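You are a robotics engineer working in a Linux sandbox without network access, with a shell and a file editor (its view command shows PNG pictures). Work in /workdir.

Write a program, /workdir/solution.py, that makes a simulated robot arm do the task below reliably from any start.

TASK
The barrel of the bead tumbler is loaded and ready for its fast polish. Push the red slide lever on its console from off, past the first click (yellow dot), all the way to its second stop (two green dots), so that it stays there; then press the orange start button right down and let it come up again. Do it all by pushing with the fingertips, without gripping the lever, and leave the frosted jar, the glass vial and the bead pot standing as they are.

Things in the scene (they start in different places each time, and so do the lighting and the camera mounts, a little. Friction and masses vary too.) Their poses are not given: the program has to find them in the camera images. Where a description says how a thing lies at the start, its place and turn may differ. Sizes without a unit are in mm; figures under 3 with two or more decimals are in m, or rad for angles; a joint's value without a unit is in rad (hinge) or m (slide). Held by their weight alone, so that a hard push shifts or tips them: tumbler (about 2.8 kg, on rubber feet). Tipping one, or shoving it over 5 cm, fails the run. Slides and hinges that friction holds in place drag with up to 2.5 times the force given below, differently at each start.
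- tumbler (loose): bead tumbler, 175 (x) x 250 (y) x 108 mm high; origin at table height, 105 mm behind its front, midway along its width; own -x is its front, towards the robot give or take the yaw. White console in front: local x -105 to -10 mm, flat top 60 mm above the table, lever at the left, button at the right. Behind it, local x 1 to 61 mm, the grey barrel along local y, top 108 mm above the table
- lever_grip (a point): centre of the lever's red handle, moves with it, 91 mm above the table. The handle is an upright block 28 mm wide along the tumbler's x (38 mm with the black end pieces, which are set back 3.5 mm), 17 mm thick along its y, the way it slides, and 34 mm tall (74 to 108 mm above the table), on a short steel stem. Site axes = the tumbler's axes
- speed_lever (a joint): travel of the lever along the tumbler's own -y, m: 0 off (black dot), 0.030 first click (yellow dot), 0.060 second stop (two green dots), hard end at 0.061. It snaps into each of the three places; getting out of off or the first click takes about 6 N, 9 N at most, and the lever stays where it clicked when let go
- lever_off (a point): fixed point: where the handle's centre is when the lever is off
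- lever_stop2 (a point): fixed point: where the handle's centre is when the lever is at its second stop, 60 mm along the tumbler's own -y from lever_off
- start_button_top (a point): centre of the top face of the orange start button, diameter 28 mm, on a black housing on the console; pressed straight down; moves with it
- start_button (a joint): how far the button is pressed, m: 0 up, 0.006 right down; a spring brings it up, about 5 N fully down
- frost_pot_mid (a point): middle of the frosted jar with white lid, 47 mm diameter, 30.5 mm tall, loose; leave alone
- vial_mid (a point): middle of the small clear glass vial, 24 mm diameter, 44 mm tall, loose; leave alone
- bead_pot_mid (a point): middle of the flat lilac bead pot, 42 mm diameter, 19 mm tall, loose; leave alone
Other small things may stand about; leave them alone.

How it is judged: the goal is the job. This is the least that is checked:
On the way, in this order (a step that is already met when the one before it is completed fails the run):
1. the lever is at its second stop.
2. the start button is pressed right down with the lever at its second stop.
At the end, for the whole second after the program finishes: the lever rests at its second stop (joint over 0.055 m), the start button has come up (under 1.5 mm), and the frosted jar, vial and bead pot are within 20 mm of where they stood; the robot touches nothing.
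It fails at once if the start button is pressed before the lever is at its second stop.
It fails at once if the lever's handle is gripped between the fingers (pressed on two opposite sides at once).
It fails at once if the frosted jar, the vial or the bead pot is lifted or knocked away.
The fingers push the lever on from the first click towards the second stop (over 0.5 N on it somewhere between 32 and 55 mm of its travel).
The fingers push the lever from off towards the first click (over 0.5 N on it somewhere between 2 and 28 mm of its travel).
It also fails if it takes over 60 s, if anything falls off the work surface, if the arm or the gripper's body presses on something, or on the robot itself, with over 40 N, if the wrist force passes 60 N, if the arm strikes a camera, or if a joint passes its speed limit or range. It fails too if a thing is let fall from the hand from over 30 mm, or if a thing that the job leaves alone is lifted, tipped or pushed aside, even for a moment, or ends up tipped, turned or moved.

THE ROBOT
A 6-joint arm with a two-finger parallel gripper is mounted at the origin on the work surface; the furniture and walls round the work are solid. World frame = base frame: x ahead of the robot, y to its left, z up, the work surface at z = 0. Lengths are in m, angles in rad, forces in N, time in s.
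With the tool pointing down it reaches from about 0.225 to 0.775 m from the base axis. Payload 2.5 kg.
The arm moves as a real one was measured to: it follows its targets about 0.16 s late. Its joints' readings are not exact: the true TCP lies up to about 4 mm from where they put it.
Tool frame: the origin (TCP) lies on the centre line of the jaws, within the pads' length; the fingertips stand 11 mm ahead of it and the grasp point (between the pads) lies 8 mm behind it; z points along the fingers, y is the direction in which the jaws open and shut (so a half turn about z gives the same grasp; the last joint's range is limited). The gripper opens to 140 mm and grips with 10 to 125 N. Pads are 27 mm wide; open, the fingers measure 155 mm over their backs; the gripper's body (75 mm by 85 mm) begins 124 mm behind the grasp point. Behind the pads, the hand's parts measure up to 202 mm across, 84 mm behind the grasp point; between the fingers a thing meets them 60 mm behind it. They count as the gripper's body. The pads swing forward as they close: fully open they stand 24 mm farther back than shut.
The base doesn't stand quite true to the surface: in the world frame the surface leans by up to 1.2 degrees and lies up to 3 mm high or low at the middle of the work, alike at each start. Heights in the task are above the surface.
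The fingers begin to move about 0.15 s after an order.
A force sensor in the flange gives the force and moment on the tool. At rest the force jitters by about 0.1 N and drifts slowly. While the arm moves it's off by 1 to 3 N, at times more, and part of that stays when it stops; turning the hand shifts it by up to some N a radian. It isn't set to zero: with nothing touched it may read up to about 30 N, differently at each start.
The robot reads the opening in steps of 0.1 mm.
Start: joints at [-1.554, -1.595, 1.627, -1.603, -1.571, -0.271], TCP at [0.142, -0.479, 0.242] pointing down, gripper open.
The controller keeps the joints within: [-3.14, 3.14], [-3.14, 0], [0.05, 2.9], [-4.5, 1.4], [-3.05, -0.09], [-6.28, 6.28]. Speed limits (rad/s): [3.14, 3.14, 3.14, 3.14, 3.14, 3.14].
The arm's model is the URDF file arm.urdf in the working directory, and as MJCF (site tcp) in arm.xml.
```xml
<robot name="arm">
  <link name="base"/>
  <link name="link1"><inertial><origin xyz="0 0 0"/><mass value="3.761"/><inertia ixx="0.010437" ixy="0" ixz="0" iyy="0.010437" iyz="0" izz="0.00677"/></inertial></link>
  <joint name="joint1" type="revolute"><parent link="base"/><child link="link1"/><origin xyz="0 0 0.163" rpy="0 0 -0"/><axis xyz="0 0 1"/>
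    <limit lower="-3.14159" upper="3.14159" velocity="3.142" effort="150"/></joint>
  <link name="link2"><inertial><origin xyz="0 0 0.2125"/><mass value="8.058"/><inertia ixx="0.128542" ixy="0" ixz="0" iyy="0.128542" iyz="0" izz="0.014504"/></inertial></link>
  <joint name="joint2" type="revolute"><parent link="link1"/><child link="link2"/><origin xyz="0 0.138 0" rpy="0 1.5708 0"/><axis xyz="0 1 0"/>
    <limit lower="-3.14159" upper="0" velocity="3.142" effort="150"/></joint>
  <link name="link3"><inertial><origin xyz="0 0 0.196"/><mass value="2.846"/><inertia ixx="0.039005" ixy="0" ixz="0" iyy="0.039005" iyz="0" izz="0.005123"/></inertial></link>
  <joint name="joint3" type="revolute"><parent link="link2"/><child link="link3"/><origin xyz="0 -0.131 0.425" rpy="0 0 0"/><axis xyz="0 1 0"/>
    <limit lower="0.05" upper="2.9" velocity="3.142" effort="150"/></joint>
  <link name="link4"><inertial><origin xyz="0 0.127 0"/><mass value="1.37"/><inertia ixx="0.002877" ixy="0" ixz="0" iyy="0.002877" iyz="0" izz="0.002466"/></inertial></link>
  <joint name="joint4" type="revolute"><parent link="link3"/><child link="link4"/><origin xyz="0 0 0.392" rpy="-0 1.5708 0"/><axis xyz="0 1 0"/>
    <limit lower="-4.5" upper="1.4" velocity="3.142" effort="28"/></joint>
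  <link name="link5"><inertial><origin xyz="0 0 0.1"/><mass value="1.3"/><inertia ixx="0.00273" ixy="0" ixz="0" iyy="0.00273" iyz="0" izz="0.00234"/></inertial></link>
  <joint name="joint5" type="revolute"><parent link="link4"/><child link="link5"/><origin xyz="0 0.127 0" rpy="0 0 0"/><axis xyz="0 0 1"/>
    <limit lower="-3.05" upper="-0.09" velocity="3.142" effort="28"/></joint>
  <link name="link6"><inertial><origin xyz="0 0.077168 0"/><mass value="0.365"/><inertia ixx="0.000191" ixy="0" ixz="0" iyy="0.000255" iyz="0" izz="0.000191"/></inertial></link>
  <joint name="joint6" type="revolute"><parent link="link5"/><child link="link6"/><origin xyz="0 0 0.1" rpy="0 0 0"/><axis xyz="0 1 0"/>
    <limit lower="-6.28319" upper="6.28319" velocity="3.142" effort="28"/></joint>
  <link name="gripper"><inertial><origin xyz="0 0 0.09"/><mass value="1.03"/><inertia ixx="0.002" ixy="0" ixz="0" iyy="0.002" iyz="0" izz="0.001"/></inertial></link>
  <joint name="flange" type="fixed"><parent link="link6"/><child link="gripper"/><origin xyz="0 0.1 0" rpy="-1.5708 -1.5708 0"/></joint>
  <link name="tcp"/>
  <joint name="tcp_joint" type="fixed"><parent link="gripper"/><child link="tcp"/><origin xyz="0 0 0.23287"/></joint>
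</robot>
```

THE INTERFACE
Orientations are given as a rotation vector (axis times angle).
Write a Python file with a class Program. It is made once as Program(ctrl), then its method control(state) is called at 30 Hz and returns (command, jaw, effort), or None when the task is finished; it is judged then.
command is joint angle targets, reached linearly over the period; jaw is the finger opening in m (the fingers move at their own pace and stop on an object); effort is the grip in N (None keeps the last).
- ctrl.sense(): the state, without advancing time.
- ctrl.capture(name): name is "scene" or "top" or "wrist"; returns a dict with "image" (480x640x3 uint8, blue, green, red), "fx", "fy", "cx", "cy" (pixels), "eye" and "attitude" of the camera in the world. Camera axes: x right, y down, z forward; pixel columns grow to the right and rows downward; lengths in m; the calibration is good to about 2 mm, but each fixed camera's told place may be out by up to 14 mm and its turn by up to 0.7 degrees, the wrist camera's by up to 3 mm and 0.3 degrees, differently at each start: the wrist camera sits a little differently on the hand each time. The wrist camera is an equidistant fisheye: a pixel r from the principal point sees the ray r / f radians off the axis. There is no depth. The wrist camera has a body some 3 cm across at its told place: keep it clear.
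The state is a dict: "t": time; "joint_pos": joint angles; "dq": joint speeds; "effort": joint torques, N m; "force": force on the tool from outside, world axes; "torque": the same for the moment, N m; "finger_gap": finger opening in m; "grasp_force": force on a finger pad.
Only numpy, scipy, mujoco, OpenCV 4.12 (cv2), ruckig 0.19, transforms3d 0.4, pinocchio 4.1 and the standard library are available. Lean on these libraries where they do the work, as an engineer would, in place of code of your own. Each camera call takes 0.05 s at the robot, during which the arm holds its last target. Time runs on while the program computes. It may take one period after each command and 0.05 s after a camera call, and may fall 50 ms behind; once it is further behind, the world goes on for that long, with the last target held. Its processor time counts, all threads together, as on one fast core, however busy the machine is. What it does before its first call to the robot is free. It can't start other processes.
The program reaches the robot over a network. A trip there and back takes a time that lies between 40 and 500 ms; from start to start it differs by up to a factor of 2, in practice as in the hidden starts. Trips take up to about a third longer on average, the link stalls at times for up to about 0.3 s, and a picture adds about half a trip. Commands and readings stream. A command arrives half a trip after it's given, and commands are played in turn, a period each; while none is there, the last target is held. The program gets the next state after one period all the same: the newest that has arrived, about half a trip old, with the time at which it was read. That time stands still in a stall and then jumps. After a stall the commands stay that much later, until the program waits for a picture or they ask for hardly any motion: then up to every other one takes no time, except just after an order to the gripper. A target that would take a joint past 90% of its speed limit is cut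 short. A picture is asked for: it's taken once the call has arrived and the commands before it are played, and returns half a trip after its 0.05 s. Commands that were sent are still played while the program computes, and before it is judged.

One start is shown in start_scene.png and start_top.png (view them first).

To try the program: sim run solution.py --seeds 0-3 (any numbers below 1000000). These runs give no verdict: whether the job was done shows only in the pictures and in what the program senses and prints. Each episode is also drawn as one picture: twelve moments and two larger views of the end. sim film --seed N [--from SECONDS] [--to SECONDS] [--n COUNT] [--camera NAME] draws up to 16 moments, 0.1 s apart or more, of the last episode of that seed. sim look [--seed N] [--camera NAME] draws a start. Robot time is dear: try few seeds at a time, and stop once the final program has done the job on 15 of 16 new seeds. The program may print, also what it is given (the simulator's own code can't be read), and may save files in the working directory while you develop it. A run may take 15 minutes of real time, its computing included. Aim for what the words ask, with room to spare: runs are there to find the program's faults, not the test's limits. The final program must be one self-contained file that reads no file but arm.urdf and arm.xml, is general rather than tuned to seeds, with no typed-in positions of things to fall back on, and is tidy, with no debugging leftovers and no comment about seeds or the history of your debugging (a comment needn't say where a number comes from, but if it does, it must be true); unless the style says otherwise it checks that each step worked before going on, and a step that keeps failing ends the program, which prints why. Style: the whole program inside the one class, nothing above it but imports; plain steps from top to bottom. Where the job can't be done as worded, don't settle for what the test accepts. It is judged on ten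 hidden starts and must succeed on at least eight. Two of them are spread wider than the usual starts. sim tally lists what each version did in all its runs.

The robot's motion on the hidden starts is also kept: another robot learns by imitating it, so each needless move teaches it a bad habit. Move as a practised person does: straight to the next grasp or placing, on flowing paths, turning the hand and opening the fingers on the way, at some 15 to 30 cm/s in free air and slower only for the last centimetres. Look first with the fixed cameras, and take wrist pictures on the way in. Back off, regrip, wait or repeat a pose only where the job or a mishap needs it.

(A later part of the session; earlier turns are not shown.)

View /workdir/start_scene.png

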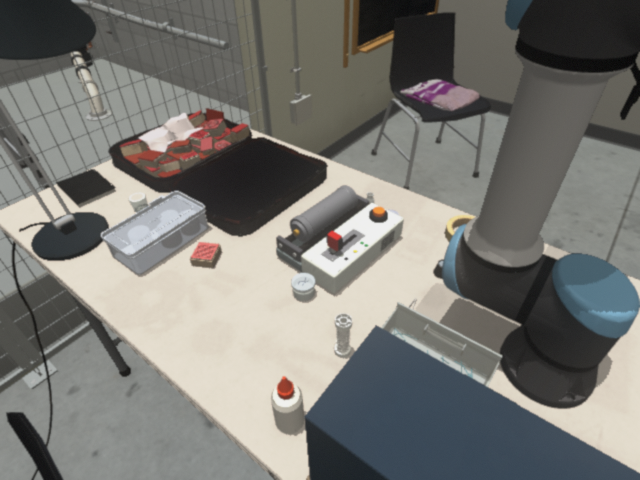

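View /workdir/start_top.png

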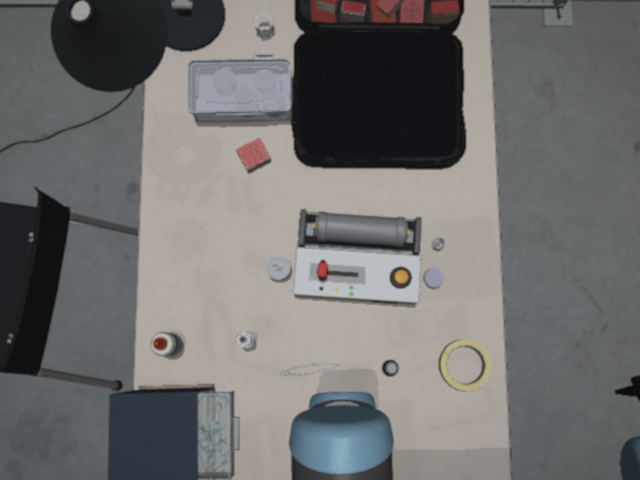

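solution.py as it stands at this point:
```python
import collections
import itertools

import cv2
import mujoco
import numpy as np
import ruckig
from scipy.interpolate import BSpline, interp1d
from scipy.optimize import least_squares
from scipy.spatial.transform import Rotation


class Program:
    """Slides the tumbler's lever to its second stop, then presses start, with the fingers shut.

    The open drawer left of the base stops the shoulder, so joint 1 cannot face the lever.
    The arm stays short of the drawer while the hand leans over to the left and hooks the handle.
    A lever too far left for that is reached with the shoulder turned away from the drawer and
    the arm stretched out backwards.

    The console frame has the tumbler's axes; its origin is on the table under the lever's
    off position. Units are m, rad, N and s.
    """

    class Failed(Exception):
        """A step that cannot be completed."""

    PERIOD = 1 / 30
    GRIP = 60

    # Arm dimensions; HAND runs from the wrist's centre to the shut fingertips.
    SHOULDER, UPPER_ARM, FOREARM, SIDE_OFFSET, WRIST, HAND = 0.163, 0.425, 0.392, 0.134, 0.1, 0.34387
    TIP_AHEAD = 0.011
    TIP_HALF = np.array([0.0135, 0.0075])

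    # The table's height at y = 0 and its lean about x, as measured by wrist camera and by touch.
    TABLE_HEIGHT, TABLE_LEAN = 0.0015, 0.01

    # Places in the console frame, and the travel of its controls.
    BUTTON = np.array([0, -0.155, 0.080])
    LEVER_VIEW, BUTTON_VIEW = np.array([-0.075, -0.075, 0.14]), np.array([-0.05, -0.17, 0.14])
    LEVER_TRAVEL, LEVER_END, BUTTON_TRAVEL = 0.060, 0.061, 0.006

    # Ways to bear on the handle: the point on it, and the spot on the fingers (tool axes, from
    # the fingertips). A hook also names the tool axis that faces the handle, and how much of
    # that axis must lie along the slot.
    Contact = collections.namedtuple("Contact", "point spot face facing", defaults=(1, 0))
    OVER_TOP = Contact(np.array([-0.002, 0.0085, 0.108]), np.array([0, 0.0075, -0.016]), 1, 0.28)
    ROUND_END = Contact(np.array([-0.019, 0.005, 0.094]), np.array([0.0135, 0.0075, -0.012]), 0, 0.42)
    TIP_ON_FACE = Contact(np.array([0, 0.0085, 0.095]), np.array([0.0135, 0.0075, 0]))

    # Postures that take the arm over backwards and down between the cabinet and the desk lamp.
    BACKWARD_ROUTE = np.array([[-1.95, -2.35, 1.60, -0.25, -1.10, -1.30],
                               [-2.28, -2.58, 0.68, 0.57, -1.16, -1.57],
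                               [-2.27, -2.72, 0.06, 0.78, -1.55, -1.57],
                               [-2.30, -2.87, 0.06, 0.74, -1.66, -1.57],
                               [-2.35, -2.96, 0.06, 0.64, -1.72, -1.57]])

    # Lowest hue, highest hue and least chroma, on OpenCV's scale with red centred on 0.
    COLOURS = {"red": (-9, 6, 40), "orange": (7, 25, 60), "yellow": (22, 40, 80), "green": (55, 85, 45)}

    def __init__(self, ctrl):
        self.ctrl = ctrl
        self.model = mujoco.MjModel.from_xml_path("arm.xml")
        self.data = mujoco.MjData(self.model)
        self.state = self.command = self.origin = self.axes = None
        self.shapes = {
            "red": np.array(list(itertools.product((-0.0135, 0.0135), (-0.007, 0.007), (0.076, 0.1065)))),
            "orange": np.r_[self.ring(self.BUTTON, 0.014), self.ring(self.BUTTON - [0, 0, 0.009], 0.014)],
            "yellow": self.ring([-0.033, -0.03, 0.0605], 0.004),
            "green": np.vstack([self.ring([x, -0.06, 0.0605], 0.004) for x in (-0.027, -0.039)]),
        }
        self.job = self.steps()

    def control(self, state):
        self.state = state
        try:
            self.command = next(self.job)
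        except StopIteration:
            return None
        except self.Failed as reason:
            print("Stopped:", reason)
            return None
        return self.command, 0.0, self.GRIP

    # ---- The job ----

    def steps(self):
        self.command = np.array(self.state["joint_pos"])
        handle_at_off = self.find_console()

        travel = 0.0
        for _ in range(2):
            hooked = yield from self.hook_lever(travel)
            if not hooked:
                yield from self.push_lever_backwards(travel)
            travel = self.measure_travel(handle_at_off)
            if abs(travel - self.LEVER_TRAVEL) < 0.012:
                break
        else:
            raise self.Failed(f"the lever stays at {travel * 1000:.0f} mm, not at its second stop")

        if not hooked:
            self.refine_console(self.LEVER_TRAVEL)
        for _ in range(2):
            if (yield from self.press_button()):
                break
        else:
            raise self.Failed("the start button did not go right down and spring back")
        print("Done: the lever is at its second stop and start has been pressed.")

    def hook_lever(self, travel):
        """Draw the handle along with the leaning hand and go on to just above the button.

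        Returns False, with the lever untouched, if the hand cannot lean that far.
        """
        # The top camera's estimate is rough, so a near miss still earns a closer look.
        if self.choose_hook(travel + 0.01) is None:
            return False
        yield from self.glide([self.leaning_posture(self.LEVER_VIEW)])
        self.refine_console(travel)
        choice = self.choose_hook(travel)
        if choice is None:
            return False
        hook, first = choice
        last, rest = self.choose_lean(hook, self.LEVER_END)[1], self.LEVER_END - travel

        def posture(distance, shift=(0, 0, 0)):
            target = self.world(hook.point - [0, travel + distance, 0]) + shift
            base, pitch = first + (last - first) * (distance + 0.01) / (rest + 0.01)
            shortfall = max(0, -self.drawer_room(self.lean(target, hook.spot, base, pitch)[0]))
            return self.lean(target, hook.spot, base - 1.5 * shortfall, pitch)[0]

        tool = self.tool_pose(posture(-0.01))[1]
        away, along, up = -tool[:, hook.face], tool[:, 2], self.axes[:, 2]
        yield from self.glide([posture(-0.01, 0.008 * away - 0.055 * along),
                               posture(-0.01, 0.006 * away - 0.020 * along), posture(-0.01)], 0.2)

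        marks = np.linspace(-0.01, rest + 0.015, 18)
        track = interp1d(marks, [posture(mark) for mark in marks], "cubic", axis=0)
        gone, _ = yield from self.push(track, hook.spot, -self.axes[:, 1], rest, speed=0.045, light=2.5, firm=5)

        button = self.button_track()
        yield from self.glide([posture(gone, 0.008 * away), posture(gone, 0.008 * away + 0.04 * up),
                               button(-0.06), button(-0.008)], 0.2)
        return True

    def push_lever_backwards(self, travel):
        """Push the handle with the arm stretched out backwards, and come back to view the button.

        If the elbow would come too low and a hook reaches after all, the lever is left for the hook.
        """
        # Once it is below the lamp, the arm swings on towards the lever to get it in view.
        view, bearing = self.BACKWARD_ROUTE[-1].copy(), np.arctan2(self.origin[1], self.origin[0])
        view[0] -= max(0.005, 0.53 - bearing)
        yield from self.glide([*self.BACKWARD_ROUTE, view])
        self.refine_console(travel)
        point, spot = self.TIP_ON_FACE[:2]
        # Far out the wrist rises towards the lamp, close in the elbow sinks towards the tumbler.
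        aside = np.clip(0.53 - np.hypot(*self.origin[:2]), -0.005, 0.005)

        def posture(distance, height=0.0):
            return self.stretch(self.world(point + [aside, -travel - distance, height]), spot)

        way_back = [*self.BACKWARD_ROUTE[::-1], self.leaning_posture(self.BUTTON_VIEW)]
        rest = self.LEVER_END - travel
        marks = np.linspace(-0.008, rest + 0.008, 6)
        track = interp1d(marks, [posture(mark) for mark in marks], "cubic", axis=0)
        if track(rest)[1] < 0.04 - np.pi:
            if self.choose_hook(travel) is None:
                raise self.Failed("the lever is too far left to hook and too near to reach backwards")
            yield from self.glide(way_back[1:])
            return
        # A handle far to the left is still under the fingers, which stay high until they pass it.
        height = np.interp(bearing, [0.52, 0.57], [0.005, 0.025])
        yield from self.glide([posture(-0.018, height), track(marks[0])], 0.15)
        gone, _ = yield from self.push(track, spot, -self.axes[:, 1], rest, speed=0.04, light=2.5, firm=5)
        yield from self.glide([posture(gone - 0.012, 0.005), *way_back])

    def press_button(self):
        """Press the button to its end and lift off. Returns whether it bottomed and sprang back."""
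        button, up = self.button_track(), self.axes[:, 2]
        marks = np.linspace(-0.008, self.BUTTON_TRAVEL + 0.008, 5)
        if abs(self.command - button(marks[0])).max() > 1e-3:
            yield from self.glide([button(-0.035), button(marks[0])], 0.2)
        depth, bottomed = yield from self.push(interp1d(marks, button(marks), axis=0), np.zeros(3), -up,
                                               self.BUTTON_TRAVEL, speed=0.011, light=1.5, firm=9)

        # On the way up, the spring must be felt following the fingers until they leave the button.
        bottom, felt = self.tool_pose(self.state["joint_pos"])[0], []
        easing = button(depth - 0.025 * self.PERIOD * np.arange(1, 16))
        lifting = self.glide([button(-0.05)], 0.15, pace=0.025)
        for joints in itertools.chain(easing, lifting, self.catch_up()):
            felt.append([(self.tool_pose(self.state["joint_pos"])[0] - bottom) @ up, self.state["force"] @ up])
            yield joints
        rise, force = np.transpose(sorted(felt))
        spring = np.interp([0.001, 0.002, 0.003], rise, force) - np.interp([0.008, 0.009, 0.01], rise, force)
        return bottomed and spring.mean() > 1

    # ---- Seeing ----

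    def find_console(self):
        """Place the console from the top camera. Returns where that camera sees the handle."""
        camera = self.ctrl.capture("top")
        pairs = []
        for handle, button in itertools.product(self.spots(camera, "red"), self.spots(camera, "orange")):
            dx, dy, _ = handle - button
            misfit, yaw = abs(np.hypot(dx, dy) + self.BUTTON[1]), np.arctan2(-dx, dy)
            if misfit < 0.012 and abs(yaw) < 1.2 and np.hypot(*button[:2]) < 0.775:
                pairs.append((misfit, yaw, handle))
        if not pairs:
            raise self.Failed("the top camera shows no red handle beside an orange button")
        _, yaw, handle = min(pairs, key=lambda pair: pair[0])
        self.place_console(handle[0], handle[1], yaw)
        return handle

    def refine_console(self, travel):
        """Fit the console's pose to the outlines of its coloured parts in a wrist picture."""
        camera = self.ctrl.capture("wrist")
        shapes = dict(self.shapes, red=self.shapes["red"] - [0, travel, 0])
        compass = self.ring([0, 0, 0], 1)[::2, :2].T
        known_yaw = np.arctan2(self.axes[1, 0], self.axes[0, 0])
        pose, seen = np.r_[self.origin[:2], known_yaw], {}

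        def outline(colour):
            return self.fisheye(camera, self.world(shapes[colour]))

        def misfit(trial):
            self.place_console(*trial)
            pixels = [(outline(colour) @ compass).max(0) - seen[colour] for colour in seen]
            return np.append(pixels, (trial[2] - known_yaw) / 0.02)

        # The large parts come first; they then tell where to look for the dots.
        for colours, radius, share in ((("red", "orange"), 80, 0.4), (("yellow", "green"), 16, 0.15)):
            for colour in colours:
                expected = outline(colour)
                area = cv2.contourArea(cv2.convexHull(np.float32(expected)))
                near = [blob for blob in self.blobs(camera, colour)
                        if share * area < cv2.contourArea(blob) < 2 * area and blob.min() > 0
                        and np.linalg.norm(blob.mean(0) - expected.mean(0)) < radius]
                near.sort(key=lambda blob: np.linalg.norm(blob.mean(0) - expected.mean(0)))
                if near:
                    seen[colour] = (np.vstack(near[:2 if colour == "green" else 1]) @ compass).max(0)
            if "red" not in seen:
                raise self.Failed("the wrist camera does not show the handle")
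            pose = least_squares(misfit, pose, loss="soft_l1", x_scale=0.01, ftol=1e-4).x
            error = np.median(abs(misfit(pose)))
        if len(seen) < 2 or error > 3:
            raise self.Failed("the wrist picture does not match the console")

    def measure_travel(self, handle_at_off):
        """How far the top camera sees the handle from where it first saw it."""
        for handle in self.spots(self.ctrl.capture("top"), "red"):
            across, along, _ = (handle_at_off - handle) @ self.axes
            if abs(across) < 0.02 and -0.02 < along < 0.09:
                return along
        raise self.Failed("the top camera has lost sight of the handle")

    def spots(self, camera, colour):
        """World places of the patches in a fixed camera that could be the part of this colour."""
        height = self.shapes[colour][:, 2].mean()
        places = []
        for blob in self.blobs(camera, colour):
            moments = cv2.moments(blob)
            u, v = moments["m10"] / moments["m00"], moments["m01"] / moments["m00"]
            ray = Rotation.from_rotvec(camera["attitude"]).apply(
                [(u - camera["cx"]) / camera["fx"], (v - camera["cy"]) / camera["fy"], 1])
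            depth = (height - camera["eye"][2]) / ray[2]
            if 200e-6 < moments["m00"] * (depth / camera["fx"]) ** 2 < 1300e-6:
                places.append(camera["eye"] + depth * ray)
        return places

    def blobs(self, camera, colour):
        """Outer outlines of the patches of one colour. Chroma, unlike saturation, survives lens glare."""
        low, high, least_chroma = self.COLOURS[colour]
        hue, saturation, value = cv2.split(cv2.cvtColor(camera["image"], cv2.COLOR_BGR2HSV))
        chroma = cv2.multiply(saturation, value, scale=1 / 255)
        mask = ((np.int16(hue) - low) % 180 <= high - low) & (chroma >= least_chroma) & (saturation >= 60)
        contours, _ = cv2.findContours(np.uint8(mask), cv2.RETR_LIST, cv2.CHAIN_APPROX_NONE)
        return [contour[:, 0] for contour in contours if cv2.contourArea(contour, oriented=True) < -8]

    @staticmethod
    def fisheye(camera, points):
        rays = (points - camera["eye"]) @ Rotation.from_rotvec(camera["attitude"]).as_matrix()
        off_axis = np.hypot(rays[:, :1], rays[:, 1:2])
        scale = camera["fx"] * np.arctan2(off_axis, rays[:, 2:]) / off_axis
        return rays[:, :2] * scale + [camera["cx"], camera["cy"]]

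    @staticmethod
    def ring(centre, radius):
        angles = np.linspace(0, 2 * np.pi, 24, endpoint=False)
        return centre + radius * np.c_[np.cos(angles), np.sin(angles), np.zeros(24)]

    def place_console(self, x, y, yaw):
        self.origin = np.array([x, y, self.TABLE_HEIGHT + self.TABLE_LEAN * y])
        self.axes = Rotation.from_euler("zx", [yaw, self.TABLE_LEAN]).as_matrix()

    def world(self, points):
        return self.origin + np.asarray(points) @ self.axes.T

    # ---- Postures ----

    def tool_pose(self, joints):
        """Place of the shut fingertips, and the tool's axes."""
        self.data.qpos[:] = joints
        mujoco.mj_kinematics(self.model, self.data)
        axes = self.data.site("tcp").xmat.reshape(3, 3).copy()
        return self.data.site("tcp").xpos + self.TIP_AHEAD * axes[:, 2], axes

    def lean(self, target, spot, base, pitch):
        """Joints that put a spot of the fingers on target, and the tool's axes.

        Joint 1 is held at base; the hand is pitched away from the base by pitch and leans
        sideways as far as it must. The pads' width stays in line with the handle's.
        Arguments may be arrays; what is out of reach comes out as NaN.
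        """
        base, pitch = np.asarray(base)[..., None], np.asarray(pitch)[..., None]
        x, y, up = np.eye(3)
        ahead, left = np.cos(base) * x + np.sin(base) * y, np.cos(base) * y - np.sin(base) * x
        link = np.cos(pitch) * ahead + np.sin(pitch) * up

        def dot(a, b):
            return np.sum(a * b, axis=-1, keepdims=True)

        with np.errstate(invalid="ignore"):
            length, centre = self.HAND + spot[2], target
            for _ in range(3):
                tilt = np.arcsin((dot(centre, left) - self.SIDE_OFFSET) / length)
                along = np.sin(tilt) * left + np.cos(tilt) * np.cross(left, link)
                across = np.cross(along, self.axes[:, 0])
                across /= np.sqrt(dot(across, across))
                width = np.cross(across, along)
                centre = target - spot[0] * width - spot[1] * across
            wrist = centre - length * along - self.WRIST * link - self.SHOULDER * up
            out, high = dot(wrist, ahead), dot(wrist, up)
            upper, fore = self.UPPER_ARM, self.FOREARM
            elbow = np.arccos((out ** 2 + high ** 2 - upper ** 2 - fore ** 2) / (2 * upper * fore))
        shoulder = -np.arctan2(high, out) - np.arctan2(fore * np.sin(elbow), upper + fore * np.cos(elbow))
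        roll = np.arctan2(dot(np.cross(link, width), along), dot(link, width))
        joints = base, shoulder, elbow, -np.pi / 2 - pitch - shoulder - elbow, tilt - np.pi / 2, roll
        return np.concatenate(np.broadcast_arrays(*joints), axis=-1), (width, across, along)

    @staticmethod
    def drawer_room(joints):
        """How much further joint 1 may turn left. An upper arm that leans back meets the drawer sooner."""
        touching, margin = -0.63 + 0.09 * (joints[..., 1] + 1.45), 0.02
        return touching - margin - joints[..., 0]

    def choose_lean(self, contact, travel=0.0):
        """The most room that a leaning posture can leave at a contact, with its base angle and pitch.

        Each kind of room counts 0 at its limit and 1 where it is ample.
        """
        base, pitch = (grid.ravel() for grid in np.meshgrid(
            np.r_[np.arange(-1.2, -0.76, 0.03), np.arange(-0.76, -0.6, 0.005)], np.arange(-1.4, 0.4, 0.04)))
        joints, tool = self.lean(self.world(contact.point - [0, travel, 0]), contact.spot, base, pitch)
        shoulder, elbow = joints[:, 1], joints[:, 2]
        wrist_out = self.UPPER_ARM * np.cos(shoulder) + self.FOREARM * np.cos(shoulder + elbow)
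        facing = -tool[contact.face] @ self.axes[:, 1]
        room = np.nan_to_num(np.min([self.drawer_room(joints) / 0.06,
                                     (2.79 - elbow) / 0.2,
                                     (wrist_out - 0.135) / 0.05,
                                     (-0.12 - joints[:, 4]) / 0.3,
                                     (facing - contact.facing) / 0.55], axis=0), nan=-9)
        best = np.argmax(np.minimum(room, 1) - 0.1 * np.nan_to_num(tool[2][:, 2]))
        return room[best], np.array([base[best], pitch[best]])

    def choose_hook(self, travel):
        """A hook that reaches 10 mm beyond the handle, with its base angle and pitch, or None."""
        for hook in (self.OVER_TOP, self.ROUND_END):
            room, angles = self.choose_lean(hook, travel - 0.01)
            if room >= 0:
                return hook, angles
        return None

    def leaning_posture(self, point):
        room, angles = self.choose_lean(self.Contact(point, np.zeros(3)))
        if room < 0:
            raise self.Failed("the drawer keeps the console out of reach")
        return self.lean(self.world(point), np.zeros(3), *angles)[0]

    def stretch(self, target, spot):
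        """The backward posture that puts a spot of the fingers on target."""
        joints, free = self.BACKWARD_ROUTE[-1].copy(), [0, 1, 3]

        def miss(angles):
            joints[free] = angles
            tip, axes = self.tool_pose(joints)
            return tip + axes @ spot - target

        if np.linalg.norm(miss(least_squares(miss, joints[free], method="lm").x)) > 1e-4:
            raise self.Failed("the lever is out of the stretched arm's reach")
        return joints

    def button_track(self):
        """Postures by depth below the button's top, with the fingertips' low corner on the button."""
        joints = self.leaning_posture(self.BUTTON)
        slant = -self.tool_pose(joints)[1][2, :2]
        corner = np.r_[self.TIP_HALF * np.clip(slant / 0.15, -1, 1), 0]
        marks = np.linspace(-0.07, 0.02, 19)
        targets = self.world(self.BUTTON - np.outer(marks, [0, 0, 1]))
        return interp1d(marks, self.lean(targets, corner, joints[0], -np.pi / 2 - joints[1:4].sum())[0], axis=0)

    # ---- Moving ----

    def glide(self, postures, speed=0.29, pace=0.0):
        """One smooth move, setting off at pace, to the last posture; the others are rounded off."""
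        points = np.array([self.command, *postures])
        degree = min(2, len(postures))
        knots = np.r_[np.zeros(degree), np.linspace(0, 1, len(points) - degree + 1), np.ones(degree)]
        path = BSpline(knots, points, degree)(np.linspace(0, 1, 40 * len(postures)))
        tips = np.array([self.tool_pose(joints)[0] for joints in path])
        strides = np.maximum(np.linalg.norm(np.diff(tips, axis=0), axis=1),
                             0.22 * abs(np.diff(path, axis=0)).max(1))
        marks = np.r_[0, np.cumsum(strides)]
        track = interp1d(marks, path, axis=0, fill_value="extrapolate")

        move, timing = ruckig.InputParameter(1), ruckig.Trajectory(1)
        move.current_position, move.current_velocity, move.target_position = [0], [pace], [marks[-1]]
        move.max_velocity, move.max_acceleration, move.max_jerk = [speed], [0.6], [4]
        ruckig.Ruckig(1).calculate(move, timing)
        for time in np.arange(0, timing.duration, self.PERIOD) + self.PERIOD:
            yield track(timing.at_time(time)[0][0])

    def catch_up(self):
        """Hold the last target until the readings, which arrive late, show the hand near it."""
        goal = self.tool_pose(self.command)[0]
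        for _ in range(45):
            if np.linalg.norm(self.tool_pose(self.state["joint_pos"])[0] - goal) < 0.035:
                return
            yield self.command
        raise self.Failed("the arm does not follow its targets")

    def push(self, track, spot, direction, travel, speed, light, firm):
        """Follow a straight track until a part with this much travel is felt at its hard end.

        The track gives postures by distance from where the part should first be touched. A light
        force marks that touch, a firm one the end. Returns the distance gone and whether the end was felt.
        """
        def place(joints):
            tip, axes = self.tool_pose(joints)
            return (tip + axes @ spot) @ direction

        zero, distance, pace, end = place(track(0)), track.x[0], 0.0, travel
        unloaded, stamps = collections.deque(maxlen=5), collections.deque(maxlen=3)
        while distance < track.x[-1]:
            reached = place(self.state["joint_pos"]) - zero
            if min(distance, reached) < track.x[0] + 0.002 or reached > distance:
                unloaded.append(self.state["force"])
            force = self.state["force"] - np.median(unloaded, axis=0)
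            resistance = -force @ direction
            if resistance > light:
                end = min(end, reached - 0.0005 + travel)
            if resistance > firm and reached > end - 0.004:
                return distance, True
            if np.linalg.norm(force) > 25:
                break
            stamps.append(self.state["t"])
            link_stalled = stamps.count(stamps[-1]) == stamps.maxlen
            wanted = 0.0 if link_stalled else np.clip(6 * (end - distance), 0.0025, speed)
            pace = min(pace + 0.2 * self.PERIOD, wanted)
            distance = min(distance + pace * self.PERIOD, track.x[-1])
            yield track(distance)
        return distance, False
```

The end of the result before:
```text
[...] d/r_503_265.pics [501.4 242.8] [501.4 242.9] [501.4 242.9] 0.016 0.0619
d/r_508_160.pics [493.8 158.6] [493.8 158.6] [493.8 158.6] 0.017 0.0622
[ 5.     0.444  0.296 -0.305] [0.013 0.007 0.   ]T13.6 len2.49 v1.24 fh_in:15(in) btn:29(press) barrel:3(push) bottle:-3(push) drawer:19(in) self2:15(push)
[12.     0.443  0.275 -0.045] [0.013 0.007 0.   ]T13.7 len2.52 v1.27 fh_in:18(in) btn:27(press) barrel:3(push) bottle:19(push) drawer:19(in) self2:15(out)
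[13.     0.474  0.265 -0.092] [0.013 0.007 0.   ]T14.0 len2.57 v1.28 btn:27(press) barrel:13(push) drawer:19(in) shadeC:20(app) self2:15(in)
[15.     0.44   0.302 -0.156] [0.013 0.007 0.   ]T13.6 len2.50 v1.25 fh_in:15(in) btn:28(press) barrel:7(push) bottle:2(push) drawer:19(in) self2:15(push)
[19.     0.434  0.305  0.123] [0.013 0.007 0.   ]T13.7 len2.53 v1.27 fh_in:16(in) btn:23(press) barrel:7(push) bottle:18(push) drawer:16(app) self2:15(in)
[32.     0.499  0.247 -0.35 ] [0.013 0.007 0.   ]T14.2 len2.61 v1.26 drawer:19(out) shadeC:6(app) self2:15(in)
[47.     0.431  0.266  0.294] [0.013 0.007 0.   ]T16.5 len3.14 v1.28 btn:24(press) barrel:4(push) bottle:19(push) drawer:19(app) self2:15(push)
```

```bash
cd /workdir; python3 - <<'E'
exec(open('vis.py').read().split("D0=")[0])
p=pickle.load(open('d/r_448_211.pics','rb'));c.c=p[0][1];P.find_console();w=p[1][1]
e=P.fisheye(w,P.world(P.shapes['red']));print(e.mean(0),cv2.contourArea(cv2.convexHull(np.float32(e))))
for b in P.blobs(w,'red'):print(b.mean(0),cv2.contourArea(b))
print(w['image'][205,230:270:4],cv2.cvtColor(w['image'],40)[205,230:270:4])
print(w['eye']*1000,(lambda p,A:p+A@[.073,.0214,-.2228])(*P.tool_pose(p[1][2]))*1000)
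E
```

```text
[250.6 204.3] 1126.537098236964
[138.7 321.2] 324.5
[243.6 210.3] 418.5
[ 8.3 20.8] 164.5
[360.3  25.7] 1020.0
[[151 145 188]
 [ 56  61 215]
 [ 58  64 216]
 [ 59  63 172]
 [ 59  63  99]
 [ 60  65  98]
 [ 61  64  96]
 [ 61  65  96]
 [ 63  67  97]
 [ 64  67  93]] [[176  58 188]
 [  1 189 215]
 [  1 187 216]
 [  1 168 172]
 [  3 103  99]
 [  4  99  98]
 [  3  93  96]
 [  3  93  96]
 [  4  89  97]
 [  3  80  93]]
[408.1 -45.5 316.4] [407.5 -41.4 315.6]
```

```bash
cd /workdir; python3 - <<'E'
s=open('solution.py').read()
def rep(a,b):
    global s
    assert a in s,a;s=s.replace(a,b)
i=s.index("        for colours, radius, share");j=s.index("            pose = least_squares(misfit")
s=s[:i]+'''        for colours, radius, share in ((("red", "orange"), 80, 0.75), (("yellow", "green"), 16, 0.15)):
            for colour in colours:
                near = self.blobs_near(camera, colour, outline(colour), radius, share)
                if near:
                    seen[colour] = (np.vstack(near[:2 if colour == "green" else 1]) @ compass).max(0)
            if not seen:
                raise self.Failed("the wrist camera shows neither the handle nor the button")
'''+s[j:]
rep('''    def blobs(self, camera, colour):
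        """Outer outlines of the patches of one colour. Chroma, unlike saturation, survives lens glare."""''','''    def blobs_near(self, camera, colour, expected, radius, share):
        """Patches near an expected outline with at least a share of its area, nearest first.

        Lens glare can wash a part out, so paler colour is accepted if nothing else fits.
        """
        area = cv2.contourArea(cv2.convexHull(np.float32(expected)))

        def offset(blob):
            return np.linalg.norm(blob.mean(0) - expected.mean(0))

        for strictness in (1, 0.5):
            near = [blob for blob in self.blobs(camera, colour, strictness)
                    if share * area < cv2.contourArea(blob) < 1.5 * area and offset(blob) < radius and blob.min() > 0]
            if near:
                break
        return sorted(near, key=offset)

    def blobs(self, camera, colour, strictness=1):
        """Outer outlines of the patches of one colour."""''')
rep("(chroma >= least_chroma)","(chroma >= strictness * least_chroma)")
open('solution.py','w').write(s)
E
OMP_NUM_THREADS=1 python3 vis.py; cat solution.py
```

```text
[ -7.8 -15.6   0.   72.4 342.2 366.3] [ 36.9  32.2   3.8 382.6 532.8 597.6]
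d/r_355_245.pics [348.1 255.6] [348.2 255.4] [348.3 255.4] 0.017 0.061
d/r_418_234.pics [415.1 243.7] [415.  243.7] [415.1 243.7] 0.016 0.0619
d/r_422_228.pics [434.8 229.4] [434.8 229.4] [434.8 229.5] 0.017 0.0617
d/r_433_64.pics [424.1  67.2] [424.2  67.2] [424.1  67.2] 0.017 0.0617
d/r_445_286.pics [443.7 285.7] [443.7 285.7] [443.7 285.7] 0.015 0.061
d/r_445_286.pics [447.4 287.5] [447.4 287.4] [447.4 287.5] 0.014 0.061
d/r_448_211.pics [445.3 214.3] [445.3 214.5] [445.7 214.5] 0.017 -0.0
d/r_458_135.pics [457.8 141. ] [457.9 141. ] [457.8 141. ] 0.014 0.0613
d/r_465_-29.pics [468.7 -22. ] [468.6 -22. ] [468.6 -22. ] 0.017 0.0611
d/r_489_269.pics [471.3 256.7] [471.1 256.5] [471.1 256.5] 0.018 0.062
d/r_489_269.pics [474.3 257.5] [474.3 257.5] [474.3 257.4] 0.017 0.0621
d/r_495_203.pics [478.9 188.5] [479.1 188.5] [479.1 188.5] 0.019 0.0626
d/r_495_203.pics [481.8 189.9] [481.7 189.9] [481.7 189.9] 0.02 0.0626
d/r_503_265.pics [499.9 239.7] [499.9 239.7] [499.8 239.6] 0.017 0.0619
d/r_503_265.pics [501.4 242.8] [501.4 242.9] [501.4 242.9] 0.016 0.0619
d/r_508_160.pics [493.8 158.6] [493.8 158.6] [493.8 158.6] 0.017 0.0622
import collections
import itertools

import cv2
import mujoco
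import numpy as np
import ruckig
from scipy.interpolate import BSpline, interp1d
from scipy.optimize import least_squares
from scipy.spatial.transform import Rotation


class Program:
    """Slides the tumbler's lever to its second stop, then presses start, with the fingers shut.

    The open drawer left of the base stops the shoulder, so joint 1 cannot face the lever.
    The arm stays short of the drawer while the hand leans over to the left and hooks the handle.
    A lever too far left for that is reached with the shoulder turned away from the drawer and
    the arm stretched out backwards.

    The console frame has the tumbler's axes; its origin is on the table under the lever's
    off position. Units are m, rad, N and s.
    """

    class Failed(Exception):
        """A step that cannot be completed."""

    PERIOD = 1 / 30
    GRIP = 60

    # Arm dimensions; HAND runs from the wrist's centre to the shut fingertips.
    SHOULDER, UPPER_ARM, FOREARM, SIDE_OFFSET, WRIST, HAND = 0.163, 0.425, 0.392, 0.134, 0.1, 0.34387
    TIP_AHEAD = 0.011
    TIP_HALF = np.array([0.0135, 0.0075])

    # The table's height at y = 0 and its lean about x, as measured by wrist camera and by touch.
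    TABLE_HEIGHT, TABLE_LEAN = 0.0015, 0.01

    # Places in the console frame, and the travel of its controls.
    BUTTON = np.array([0, -0.155, 0.080])
    LEVER_VIEW, BUTTON_VIEW = np.array([-0.075, -0.075, 0.14]), np.array([-0.05, -0.17, 0.14])
    LEVER_TRAVEL, LEVER_END, BUTTON_TRAVEL = 0.060, 0.061, 0.006

    # Ways to bear on the handle: the point on it, and the spot on the fingers (tool axes, from
    # the fingertips). A hook also names the tool axis that faces the handle, and how much of
    # that axis must lie along the slot.
    Contact = collections.namedtuple("Contact", "point spot face facing", defaults=(1, 0))
    OVER_TOP = Contact(np.array([-0.002, 0.0085, 0.108]), np.array([0, 0.0075, -0.016]), 1, 0.28)
    ROUND_END = Contact(np.array([-0.019, 0.005, 0.094]), np.array([0.0135, 0.0075, -0.012]), 0, 0.42)
    TIP_ON_FACE = Contact(np.array([0, 0.0085, 0.095]), np.array([0.0135, 0.0075, 0]))

    # Postures that take the arm over backwards and down between the cabinet and the desk lamp.
    BACKWARD_ROUTE = np.array([[-1.95, -2.35, 1.60, -0.25, -1.10, -1.30],
                               [-2.28, -2.58, 0.68, 0.57, -1.16, -1.57],
                               [-2.27, -2.72, 0.06, 0.78, -1.55, -1.57],
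                               [-2.30, -2.87, 0.06, 0.74, -1.66, -1.57],
                               [-2.35, -2.96, 0.06, 0.64, -1.72, -1.57]])

    # Lowest hue, highest hue and least chroma, on OpenCV's scale with red centred on 0.
    COLOURS = {"red": (-9, 6, 40), "orange": (7, 25, 60), "yellow": (22, 40, 80), "green": (55, 85, 45)}

    def __init__(self, ctrl):
        self.ctrl = ctrl
        self.model = mujoco.MjModel.from_xml_path("arm.xml")
        self.data = mujoco.MjData(self.model)
        self.state = self.command = self.origin = self.axes = None
        self.shapes = {
            "red": np.array(list(itertools.product((-0.0135, 0.0135), (-0.007, 0.007), (0.076, 0.1065)))),
            "orange": np.r_[self.ring(self.BUTTON, 0.014), self.ring(self.BUTTON - [0, 0, 0.009], 0.014)],
            "yellow": self.ring([-0.033, -0.03, 0.0605], 0.004),
            "green": np.vstack([self.ring([x, -0.06, 0.0605], 0.004) for x in (-0.027, -0.039)]),
        }
        self.job = self.steps()

    def control(self, state):
        self.state = state
        try:
            self.command = next(self.job)
        except StopIteration:
            return None
        except self.Failed as reason:
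            print("Stopped:", reason)
            return None
        return self.command, 0.0, self.GRIP

    # ---- The job ----

    def steps(self):
        self.command = np.array(self.state["joint_pos"])
        handle_at_off = self.find_console()

        travel = 0.0
        for _ in range(2):
            hooked = yield from self.hook_lever(travel)
            if not hooked:
                yield from self.push_lever_backwards(travel)
            travel = self.measure_travel(handle_at_off)
            if abs(travel - self.LEVER_TRAVEL) < 0.012:
                break
        else:
            raise self.Failed(f"the lever stays at {travel * 1000:.0f} mm, not at its second stop")

        if not hooked:
            self.refine_console(self.LEVER_TRAVEL)
        for _ in range(2):
            if (yield from self.press_button()):
                break
        else:
            raise self.Failed("the start button did not go right down and spring back")
        print("Done: the lever is at its second stop and start has been pressed.")

    def hook_lever(self, travel):
        """Draw the handle along with the leaning hand and go on to just above the button.

        Returns False, with the lever untouched, if the hand cannot lean that far.
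        """
        # The top camera's estimate is rough, so a near miss still earns a closer look.
        if self.choose_hook(travel + 0.01) is None:
            return False
        yield from self.glide([self.leaning_posture(self.LEVER_VIEW)])
        self.refine_console(travel)
        choice = self.choose_hook(travel)
        if choice is None:
            return False
        hook, first = choice
        last, rest = self.choose_lean(hook, self.LEVER_END)[1], self.LEVER_END - travel

        def posture(distance, shift=(0, 0, 0)):
            target = self.world(hook.point - [0, travel + distance, 0]) + shift
            base, pitch = first + (last - first) * (distance + 0.01) / (rest + 0.01)
            shortfall = max(0, -self.drawer_room(self.lean(target, hook.spot, base, pitch)[0]))
            return self.lean(target, hook.spot, base - 1.5 * shortfall, pitch)[0]

        tool = self.tool_pose(posture(-0.01))[1]
        away, along, up = -tool[:, hook.face], tool[:, 2], self.axes[:, 2]
        yield from self.glide([posture(-0.01, 0.008 * away - 0.055 * along),
                               posture(-0.01, 0.006 * away - 0.020 * along), posture(-0.01)], 0.2)

        marks = np.linspace(-0.01, rest + 0.015, 18)
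        track = interp1d(marks, [posture(mark) for mark in marks], "cubic", axis=0)
        gone, _ = yield from self.push(track, hook.spot, -self.axes[:, 1], rest, speed=0.045, light=2.5, firm=5)

        button = self.button_track()
        yield from self.glide([posture(gone, 0.008 * away), posture(gone, 0.008 * away + 0.04 * up),
                               button(-0.06), button(-0.008)], 0.2)
        return True

    def push_lever_backwards(self, travel):
        """Push the handle with the arm stretched out backwards, and come back to view the button.

        If the elbow would come too low and a hook reaches after all, the lever is left for the hook.
        """
        # Once it is below the lamp, the arm swings on towards the lever to get it in view.
        view, bearing = self.BACKWARD_ROUTE[-1].copy(), np.arctan2(self.origin[1], self.origin[0])
        view[0] -= max(0.005, 0.53 - bearing)
        yield from self.glide([*self.BACKWARD_ROUTE, view])
        self.refine_console(travel)
        point, spot = self.TIP_ON_FACE[:2]
        # Far out the wrist rises towards the lamp, close in the elbow sinks towards the tumbler.
        aside = np.clip(0.53 - np.hypot(*self.origin[:2]), -0.005, 0.005)

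        def posture(distance, height=0.0):
            return self.stretch(self.world(point + [aside, -travel - distance, height]), spot)

        way_back = [*self.BACKWARD_ROUTE[::-1], self.leaning_posture(self.BUTTON_VIEW)]
        rest = self.LEVER_END - travel
        marks = np.linspace(-0.008, rest + 0.008, 6)
        track = interp1d(marks, [posture(mark) for mark in marks], "cubic", axis=0)
        if track(rest)[1] < 0.04 - np.pi:
            if self.choose_hook(travel) is None:
                raise self.Failed("the lever is too far left to hook and too near to reach backwards")
            yield from self.glide(way_back[1:])
            return
        # A handle far to the left is still under the fingers, which stay high until they pass it.
        height = np.interp(bearing, [0.52, 0.57], [0.005, 0.025])
        yield from self.glide([posture(-0.018, height), track(marks[0])], 0.15)
        gone, _ = yield from self.push(track, spot, -self.axes[:, 1], rest, speed=0.04, light=2.5, firm=5)
        yield from self.glide([posture(gone - 0.012, 0.005), *way_back])

    def press_button(self):
        """Press the button to its end and lift off. Returns whether it bottomed and sprang back."""
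        button, up = self.button_track(), self.axes[:, 2]
        marks = np.linspace(-0.008, self.BUTTON_TRAVEL + 0.008, 5)
        if abs(self.command - button(marks[0])).max() > 1e-3:
            yield from self.glide([button(-0.035), button(marks[0])], 0.2)
        depth, bottomed = yield from self.push(interp1d(marks, button(marks), axis=0), np.zeros(3), -up,
                                               self.BUTTON_TRAVEL, speed=0.011, light=1.5, firm=9)

        # On the way up, the spring must be felt following the fingers until they leave the button.
        bottom, felt = self.tool_pose(self.state["joint_pos"])[0], []
        easing = button(depth - 0.025 * self.PERIOD * np.arange(1, 16))
        lifting = self.glide([button(-0.05)], 0.15, pace=0.025)
        for joints in itertools.chain(easing, lifting, self.catch_up()):
            felt.append([(self.tool_pose(self.state["joint_pos"])[0] - bottom) @ up, self.state["force"] @ up])
            yield joints
        rise, force = np.transpose(sorted(felt))
        spring = np.interp([0.001, 0.002, 0.003], rise, force) - np.interp([0.008, 0.009, 0.01], rise, force)
        return bottomed and spring.mean() > 1

    # ---- Seeing ----

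    def find_console(self):
        """Place the console from the top camera. Returns where that camera sees the handle."""
        camera = self.ctrl.capture("top")
        pairs = []
        for handle, button in itertools.product(self.spots(camera, "red"), self.spots(camera, "orange")):
            dx, dy, _ = handle - button
            misfit, yaw = abs(np.hypot(dx, dy) + self.BUTTON[1]), np.arctan2(-dx, dy)
            if misfit < 0.012 and abs(yaw) < 1.2 and np.hypot(*button[:2]) < 0.775:
                pairs.append((misfit, yaw, handle))
        if not pairs:
            raise self.Failed("the top camera shows no red handle beside an orange button")
        _, yaw, handle = min(pairs, key=lambda pair: pair[0])
        self.place_console(handle[0], handle[1], yaw)
        return handle

    def refine_console(self, travel):
        """Fit the console's pose to the outlines of its coloured parts in a wrist picture."""
        camera = self.ctrl.capture("wrist")
        shapes = dict(self.shapes, red=self.shapes["red"] - [0, travel, 0])
        compass = self.ring([0, 0, 0], 1)[::2, :2].T
        known_yaw = np.arctan2(self.axes[1, 0], self.axes[0, 0])
        pose, seen = np.r_[self.origin[:2], known_yaw], {}

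        def outline(colour):
            return self.fisheye(camera, self.world(shapes[colour]))

        def misfit(trial):
            self.place_console(*trial)
            pixels = [(outline(colour) @ compass).max(0) - seen[colour] for colour in seen]
            return np.append(pixels, (trial[2] - known_yaw) / 0.02)

        # The large parts come first; they then tell where to look for the dots.
        for colours, radius, share in ((("red", "orange"), 80, 0.75), (("yellow", "green"), 16, 0.15)):
            for colour in colours:
                near = self.blobs_near(camera, colour, outline(colour), radius, share)
                if near:
                    seen[colour] = (np.vstack(near[:2 if colour == "green" else 1]) @ compass).max(0)
            if not seen:
                raise self.Failed("the wrist camera shows neither the handle nor the button")
            pose = least_squares(misfit, pose, loss="soft_l1", x_scale=0.01, ftol=1e-4).x
            error = np.median(abs(misfit(pose)))
        if len(seen) < 2 or error > 3:
            raise self.Failed("the wrist picture does not match the console")

    def measure_travel(self, handle_at_off):
        """How far the top camera sees the handle from where it first saw it."""
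        for handle in self.spots(self.ctrl.capture("top"), "red"):
            across, along, _ = (handle_at_off - handle) @ self.axes
            if abs(across) < 0.02 and -0.02 < along < 0.09:
                return along
        raise self.Failed("the top camera has lost sight of the handle")

    def spots(self, camera, colour):
        """World places of the patches in a fixed camera that could be the part of this colour."""
        height = self.shapes[colour][:, 2].mean()
        places = []
        for blob in self.blobs(camera, colour):
            moments = cv2.moments(blob)
            u, v = moments["m10"] / moments["m00"], moments["m01"] / moments["m00"]
            ray = Rotation.from_rotvec(camera["attitude"]).apply(
                [(u - camera["cx"]) / camera["fx"], (v - camera["cy"]) / camera["fy"], 1])
            depth = (height - camera["eye"][2]) / ray[2]
            if 200e-6 < moments["m00"] * (depth / camera["fx"]) ** 2 < 1300e-6:
                places.append(camera["eye"] + depth * ray)
        return places

    def blobs_near(self, camera, colour, expected, radius, share):
        """Patches near an expected outline with at least a share of its area, nearest first.

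        Lens glare can wash a part out, so paler colour is accepted if nothing else fits.
        """
        area = cv2.contourArea(cv2.convexHull(np.float32(expected)))

        def offset(blob):
            return np.linalg.norm(blob.mean(0) - expected.mean(0))

        for strictness in (1, 0.5):
            near = [blob for blob in self.blobs(camera, colour, strictness)
                    if share * area < cv2.contourArea(blob) < 1.5 * area and offset(blob) < radius and blob.min() > 0]
            if near:
                break
        return sorted(near, key=offset)

    def blobs(self, camera, colour, strictness=1):
        """Outer outlines of the patches of one colour."""
        low, high, least_chroma = self.COLOURS[colour]
        hue, saturation, value = cv2.split(cv2.cvtColor(camera["image"], cv2.COLOR_BGR2HSV))
        chroma = cv2.multiply(saturation, value, scale=1 / 255)
        mask = ((np.int16(hue) - low) % 180 <= high - low) & (chroma >= strictness * least_chroma) & (saturation >= 60)
        contours, _ = cv2.findContours(np.uint8(mask), cv2.RETR_LIST, cv2.CHAIN_APPROX_NONE)
        return [contour[:, 0] for contour in contours if cv2.contourArea(contour, oriented=True) < -8]

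    @staticmethod
    def fisheye(camera, points):
        rays = (points - camera["eye"]) @ Rotation.from_rotvec(camera["attitude"]).as_matrix()
        off_axis = np.hypot(rays[:, :1], rays[:, 1:2])
        scale = camera["fx"] * np.arctan2(off_axis, rays[:, 2:]) / off_axis
        return rays[:, :2] * scale + [camera["cx"], camera["cy"]]

    @staticmethod
    def ring(centre, radius):
        angles = np.linspace(0, 2 * np.pi, 24, endpoint=False)
        return centre + radius * np.c_[np.cos(angles), np.sin(angles), np.zeros(24)]

    def place_console(self, x, y, yaw):
        self.origin = np.array([x, y, self.TABLE_HEIGHT + self.TABLE_LEAN * y])
        self.axes = Rotation.from_euler("zx", [yaw, self.TABLE_LEAN]).as_matrix()

    def world(self, points):
        return self.origin + np.asarray(points) @ self.axes.T

    # ---- Postures ----

    def tool_pose(self, joints):
        """Place of the shut fingertips, and the tool's axes."""
        self.data.qpos[:] = joints
        mujoco.mj_kinematics(self.model, self.data)
        axes = self.data.site("tcp").xmat.reshape(3, 3).copy()
        return self.data.site("tcp").xpos + self.TIP_AHEAD * axes[:, 2], axes

    def lean(self, target, spot, base, pitch):
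        """Joints that put a spot of the fingers on target, and the tool's axes.

        Joint 1 is held at base; the hand is pitched away from the base by pitch and leans
        sideways as far as it must. The pads' width stays in line with the handle's.
        Arguments may be arrays; what is out of reach comes out as NaN.
        """
        base, pitch = np.asarray(base)[..., None], np.asarray(pitch)[..., None]
        x, y, up = np.eye(3)
        ahead, left = np.cos(base) * x + np.sin(base) * y, np.cos(base) * y - np.sin(base) * x
        link = np.cos(pitch) * ahead + np.sin(pitch) * up

        def dot(a, b):
            return np.sum(a * b, axis=-1, keepdims=True)

        with np.errstate(invalid="ignore"):
            length, centre = self.HAND + spot[2], target
            for _ in range(3):
                tilt = np.arcsin((dot(centre, left) - self.SIDE_OFFSET) / length)
                along = np.sin(tilt) * left + np.cos(tilt) * np.cross(left, link)
                across = np.cross(along, self.axes[:, 0])
                across /= np.sqrt(dot(across, across))
                width = np.cross(across, along)
                centre = target - spot[0] * width - spot[1] * across
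            wrist = centre - length * along - self.WRIST * link - self.SHOULDER * up
            out, high = dot(wrist, ahead), dot(wrist, up)
            upper, fore = self.UPPER_ARM, self.FOREARM
            elbow = np.arccos((out ** 2 + high ** 2 - upper ** 2 - fore ** 2) / (2 * upper * fore))
        shoulder = -np.arctan2(high, out) - np.arctan2(fore * np.sin(elbow), upper + fore * np.cos(elbow))
        roll = np.arctan2(dot(np.cross(link, width), along), dot(link, width))
        joints = base, shoulder, elbow, -np.pi / 2 - pitch - shoulder - elbow, tilt - np.pi / 2, roll
        return np.concatenate(np.broadcast_arrays(*joints), axis=-1), (width, across, along)

    @staticmethod
    def drawer_room(joints):
        """How much further joint 1 may turn left. An upper arm that leans back meets the drawer sooner."""
        touching, margin = -0.63 + 0.09 * (joints[..., 1] + 1.45), 0.02
        return touching - margin - joints[..., 0]

    def choose_lean(self, contact, travel=0.0):
        """The most room that a leaning posture can leave at a contact, with its base angle and pitch.

        Each kind of room counts 0 at its limit and 1 where it is ample.
        """
        base, pitch = (grid.ravel() for grid in np.meshgrid(
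            np.r_[np.arange(-1.2, -0.76, 0.03), np.arange(-0.76, -0.6, 0.005)], np.arange(-1.4, 0.4, 0.04)))
        joints, tool = self.lean(self.world(contact.point - [0, travel, 0]), contact.spot, base, pitch)
        shoulder, elbow = joints[:, 1], joints[:, 2]
        wrist_out = self.UPPER_ARM * np.cos(shoulder) + self.FOREARM * np.cos(shoulder + elbow)
        facing = -tool[contact.face] @ self.axes[:, 1]
        room = np.nan_to_num(np.min([self.drawer_room(joints) / 0.06,
                                     (2.79 - elbow) / 0.2,
                                     (wrist_out - 0.135) / 0.05,
                                     (-0.12 - joints[:, 4]) / 0.3,
                                     (facing - contact.facing) / 0.55], axis=0), nan=-9)
        best = np.argmax(np.minimum(room, 1) - 0.1 * np.nan_to_num(tool[2][:, 2]))
        return room[best], np.array([base[best], pitch[best]])

    def choose_hook(self, travel):
        """A hook that reaches 10 mm beyond the handle, with its base angle and pitch, or None."""
        for hook in (self.OVER_TOP, self.ROUND_END):
            room, angles = self.choose_lean(hook, travel - 0.01)
            if room >= 0:
                return hook, angles
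        return None

    def leaning_posture(self, point):
        room, angles = self.choose_lean(self.Contact(point, np.zeros(3)))
        if room < 0:
            raise self.Failed("the drawer keeps the console out of reach")
        return self.lean(self.world(point), np.zeros(3), *angles)[0]

    def stretch(self, target, spot):
        """The backward posture that puts a spot of the fingers on target."""
        joints, free = self.BACKWARD_ROUTE[-1].copy(), [0, 1, 3]

        def miss(angles):
            joints[free] = angles
            tip, axes = self.tool_pose(joints)
            return tip + axes @ spot - target

        if np.linalg.norm(miss(least_squares(miss, joints[free], method="lm").x)) > 1e-4:
            raise self.Failed("the lever is out of the stretched arm's reach")
        return joints

    def button_track(self):
        """Postures by depth below the button's top, with the fingertips' low corner on the button."""
        joints = self.leaning_posture(self.BUTTON)
        slant = -self.tool_pose(joints)[1][2, :2]
        corner = np.r_[self.TIP_HALF * np.clip(slant / 0.15, -1, 1), 0]
        marks = np.linspace(-0.07, 0.02, 19)
        targets = self.world(self.BUTTON - np.outer(marks, [0, 0, 1]))
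        return interp1d(marks, self.lean(targets, corner, joints[0], -np.pi / 2 - joints[1:4].sum())[0], axis=0)

    # ---- Moving ----

    def glide(self, postures, speed=0.29, pace=0.0):
        """One smooth move, setting off at pace, to the last posture; the others are rounded off."""
        points = np.array([self.command, *postures])
        degree = min(2, len(postures))
        knots = np.r_[np.zeros(degree), np.linspace(0, 1, len(points) - degree + 1), np.ones(degree)]
        path = BSpline(knots, points, degree)(np.linspace(0, 1, 40 * len(postures)))
        tips = np.array([self.tool_pose(joints)[0] for joints in path])
        strides = np.maximum(np.linalg.norm(np.diff(tips, axis=0), axis=1),
                             0.22 * abs(np.diff(path, axis=0)).max(1))
        marks = np.r_[0, np.cumsum(strides)]
        track = interp1d(marks, path, axis=0, fill_value="extrapolate")

        move, timing = ruckig.InputParameter(1), ruckig.Trajectory(1)
        move.current_position, move.current_velocity, move.target_position = [0], [pace], [marks[-1]]
        move.max_velocity, move.max_acceleration, move.max_jerk = [speed], [0.6], [4]
        ruckig.Ruckig(1).calculate(move, timing)
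        for time in np.arange(0, timing.duration, self.PERIOD) + self.PERIOD:
            yield track(timing.at_time(time)[0][0])

    def catch_up(self):
        """Hold the last target until the readings, which arrive late, show the hand near it."""
        goal = self.tool_pose(self.command)[0]
        for _ in range(45):
            if np.linalg.norm(self.tool_pose(self.state["joint_pos"])[0] - goal) < 0.035:
                return
            yield self.command
        raise self.Failed("the arm does not follow its targets")

    def push(self, track, spot, direction, travel, speed, light, firm):
        """Follow a straight track until a part with this much travel is felt at its hard end.

        The track gives postures by distance from where the part should first be touched. A light
        force marks that touch, a firm one the end. Returns the distance gone and whether the end was felt.
        """
        def place(joints):
            tip, axes = self.tool_pose(joints)
            return (tip + axes @ spot) @ direction

        zero, distance, pace, end = place(track(0)), track.x[0], 0.0, travel
        unloaded, stamps = collections.deque(maxlen=5), collections.deque(maxlen=3)
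        while distance < track.x[-1]:
            reached = place(self.state["joint_pos"]) - zero
            if min(distance, reached) < track.x[0] + 0.002 or reached > distance:
                unloaded.append(self.state["force"])
            force = self.state["force"] - np.median(unloaded, axis=0)
            resistance = -force @ direction
            if resistance > light:
                end = min(end, reached - 0.0005 + travel)
            if resistance > firm and reached > end - 0.004:
                return distance, True
            if np.linalg.norm(force) > 25:
                break
            stamps.append(self.state["t"])
            link_stalled = stamps.count(stamps[-1]) == stamps.maxlen
            wanted = 0.0 if link_stalled else np.clip(6 * (end - distance), 0.0025, speed)
            pace = min(pace + 0.2 * self.PERIOD, wanted)
            distance = min(distance + pace * self.PERIOD, track.x[-1])
            yield track(distance)
        return distance, False
```

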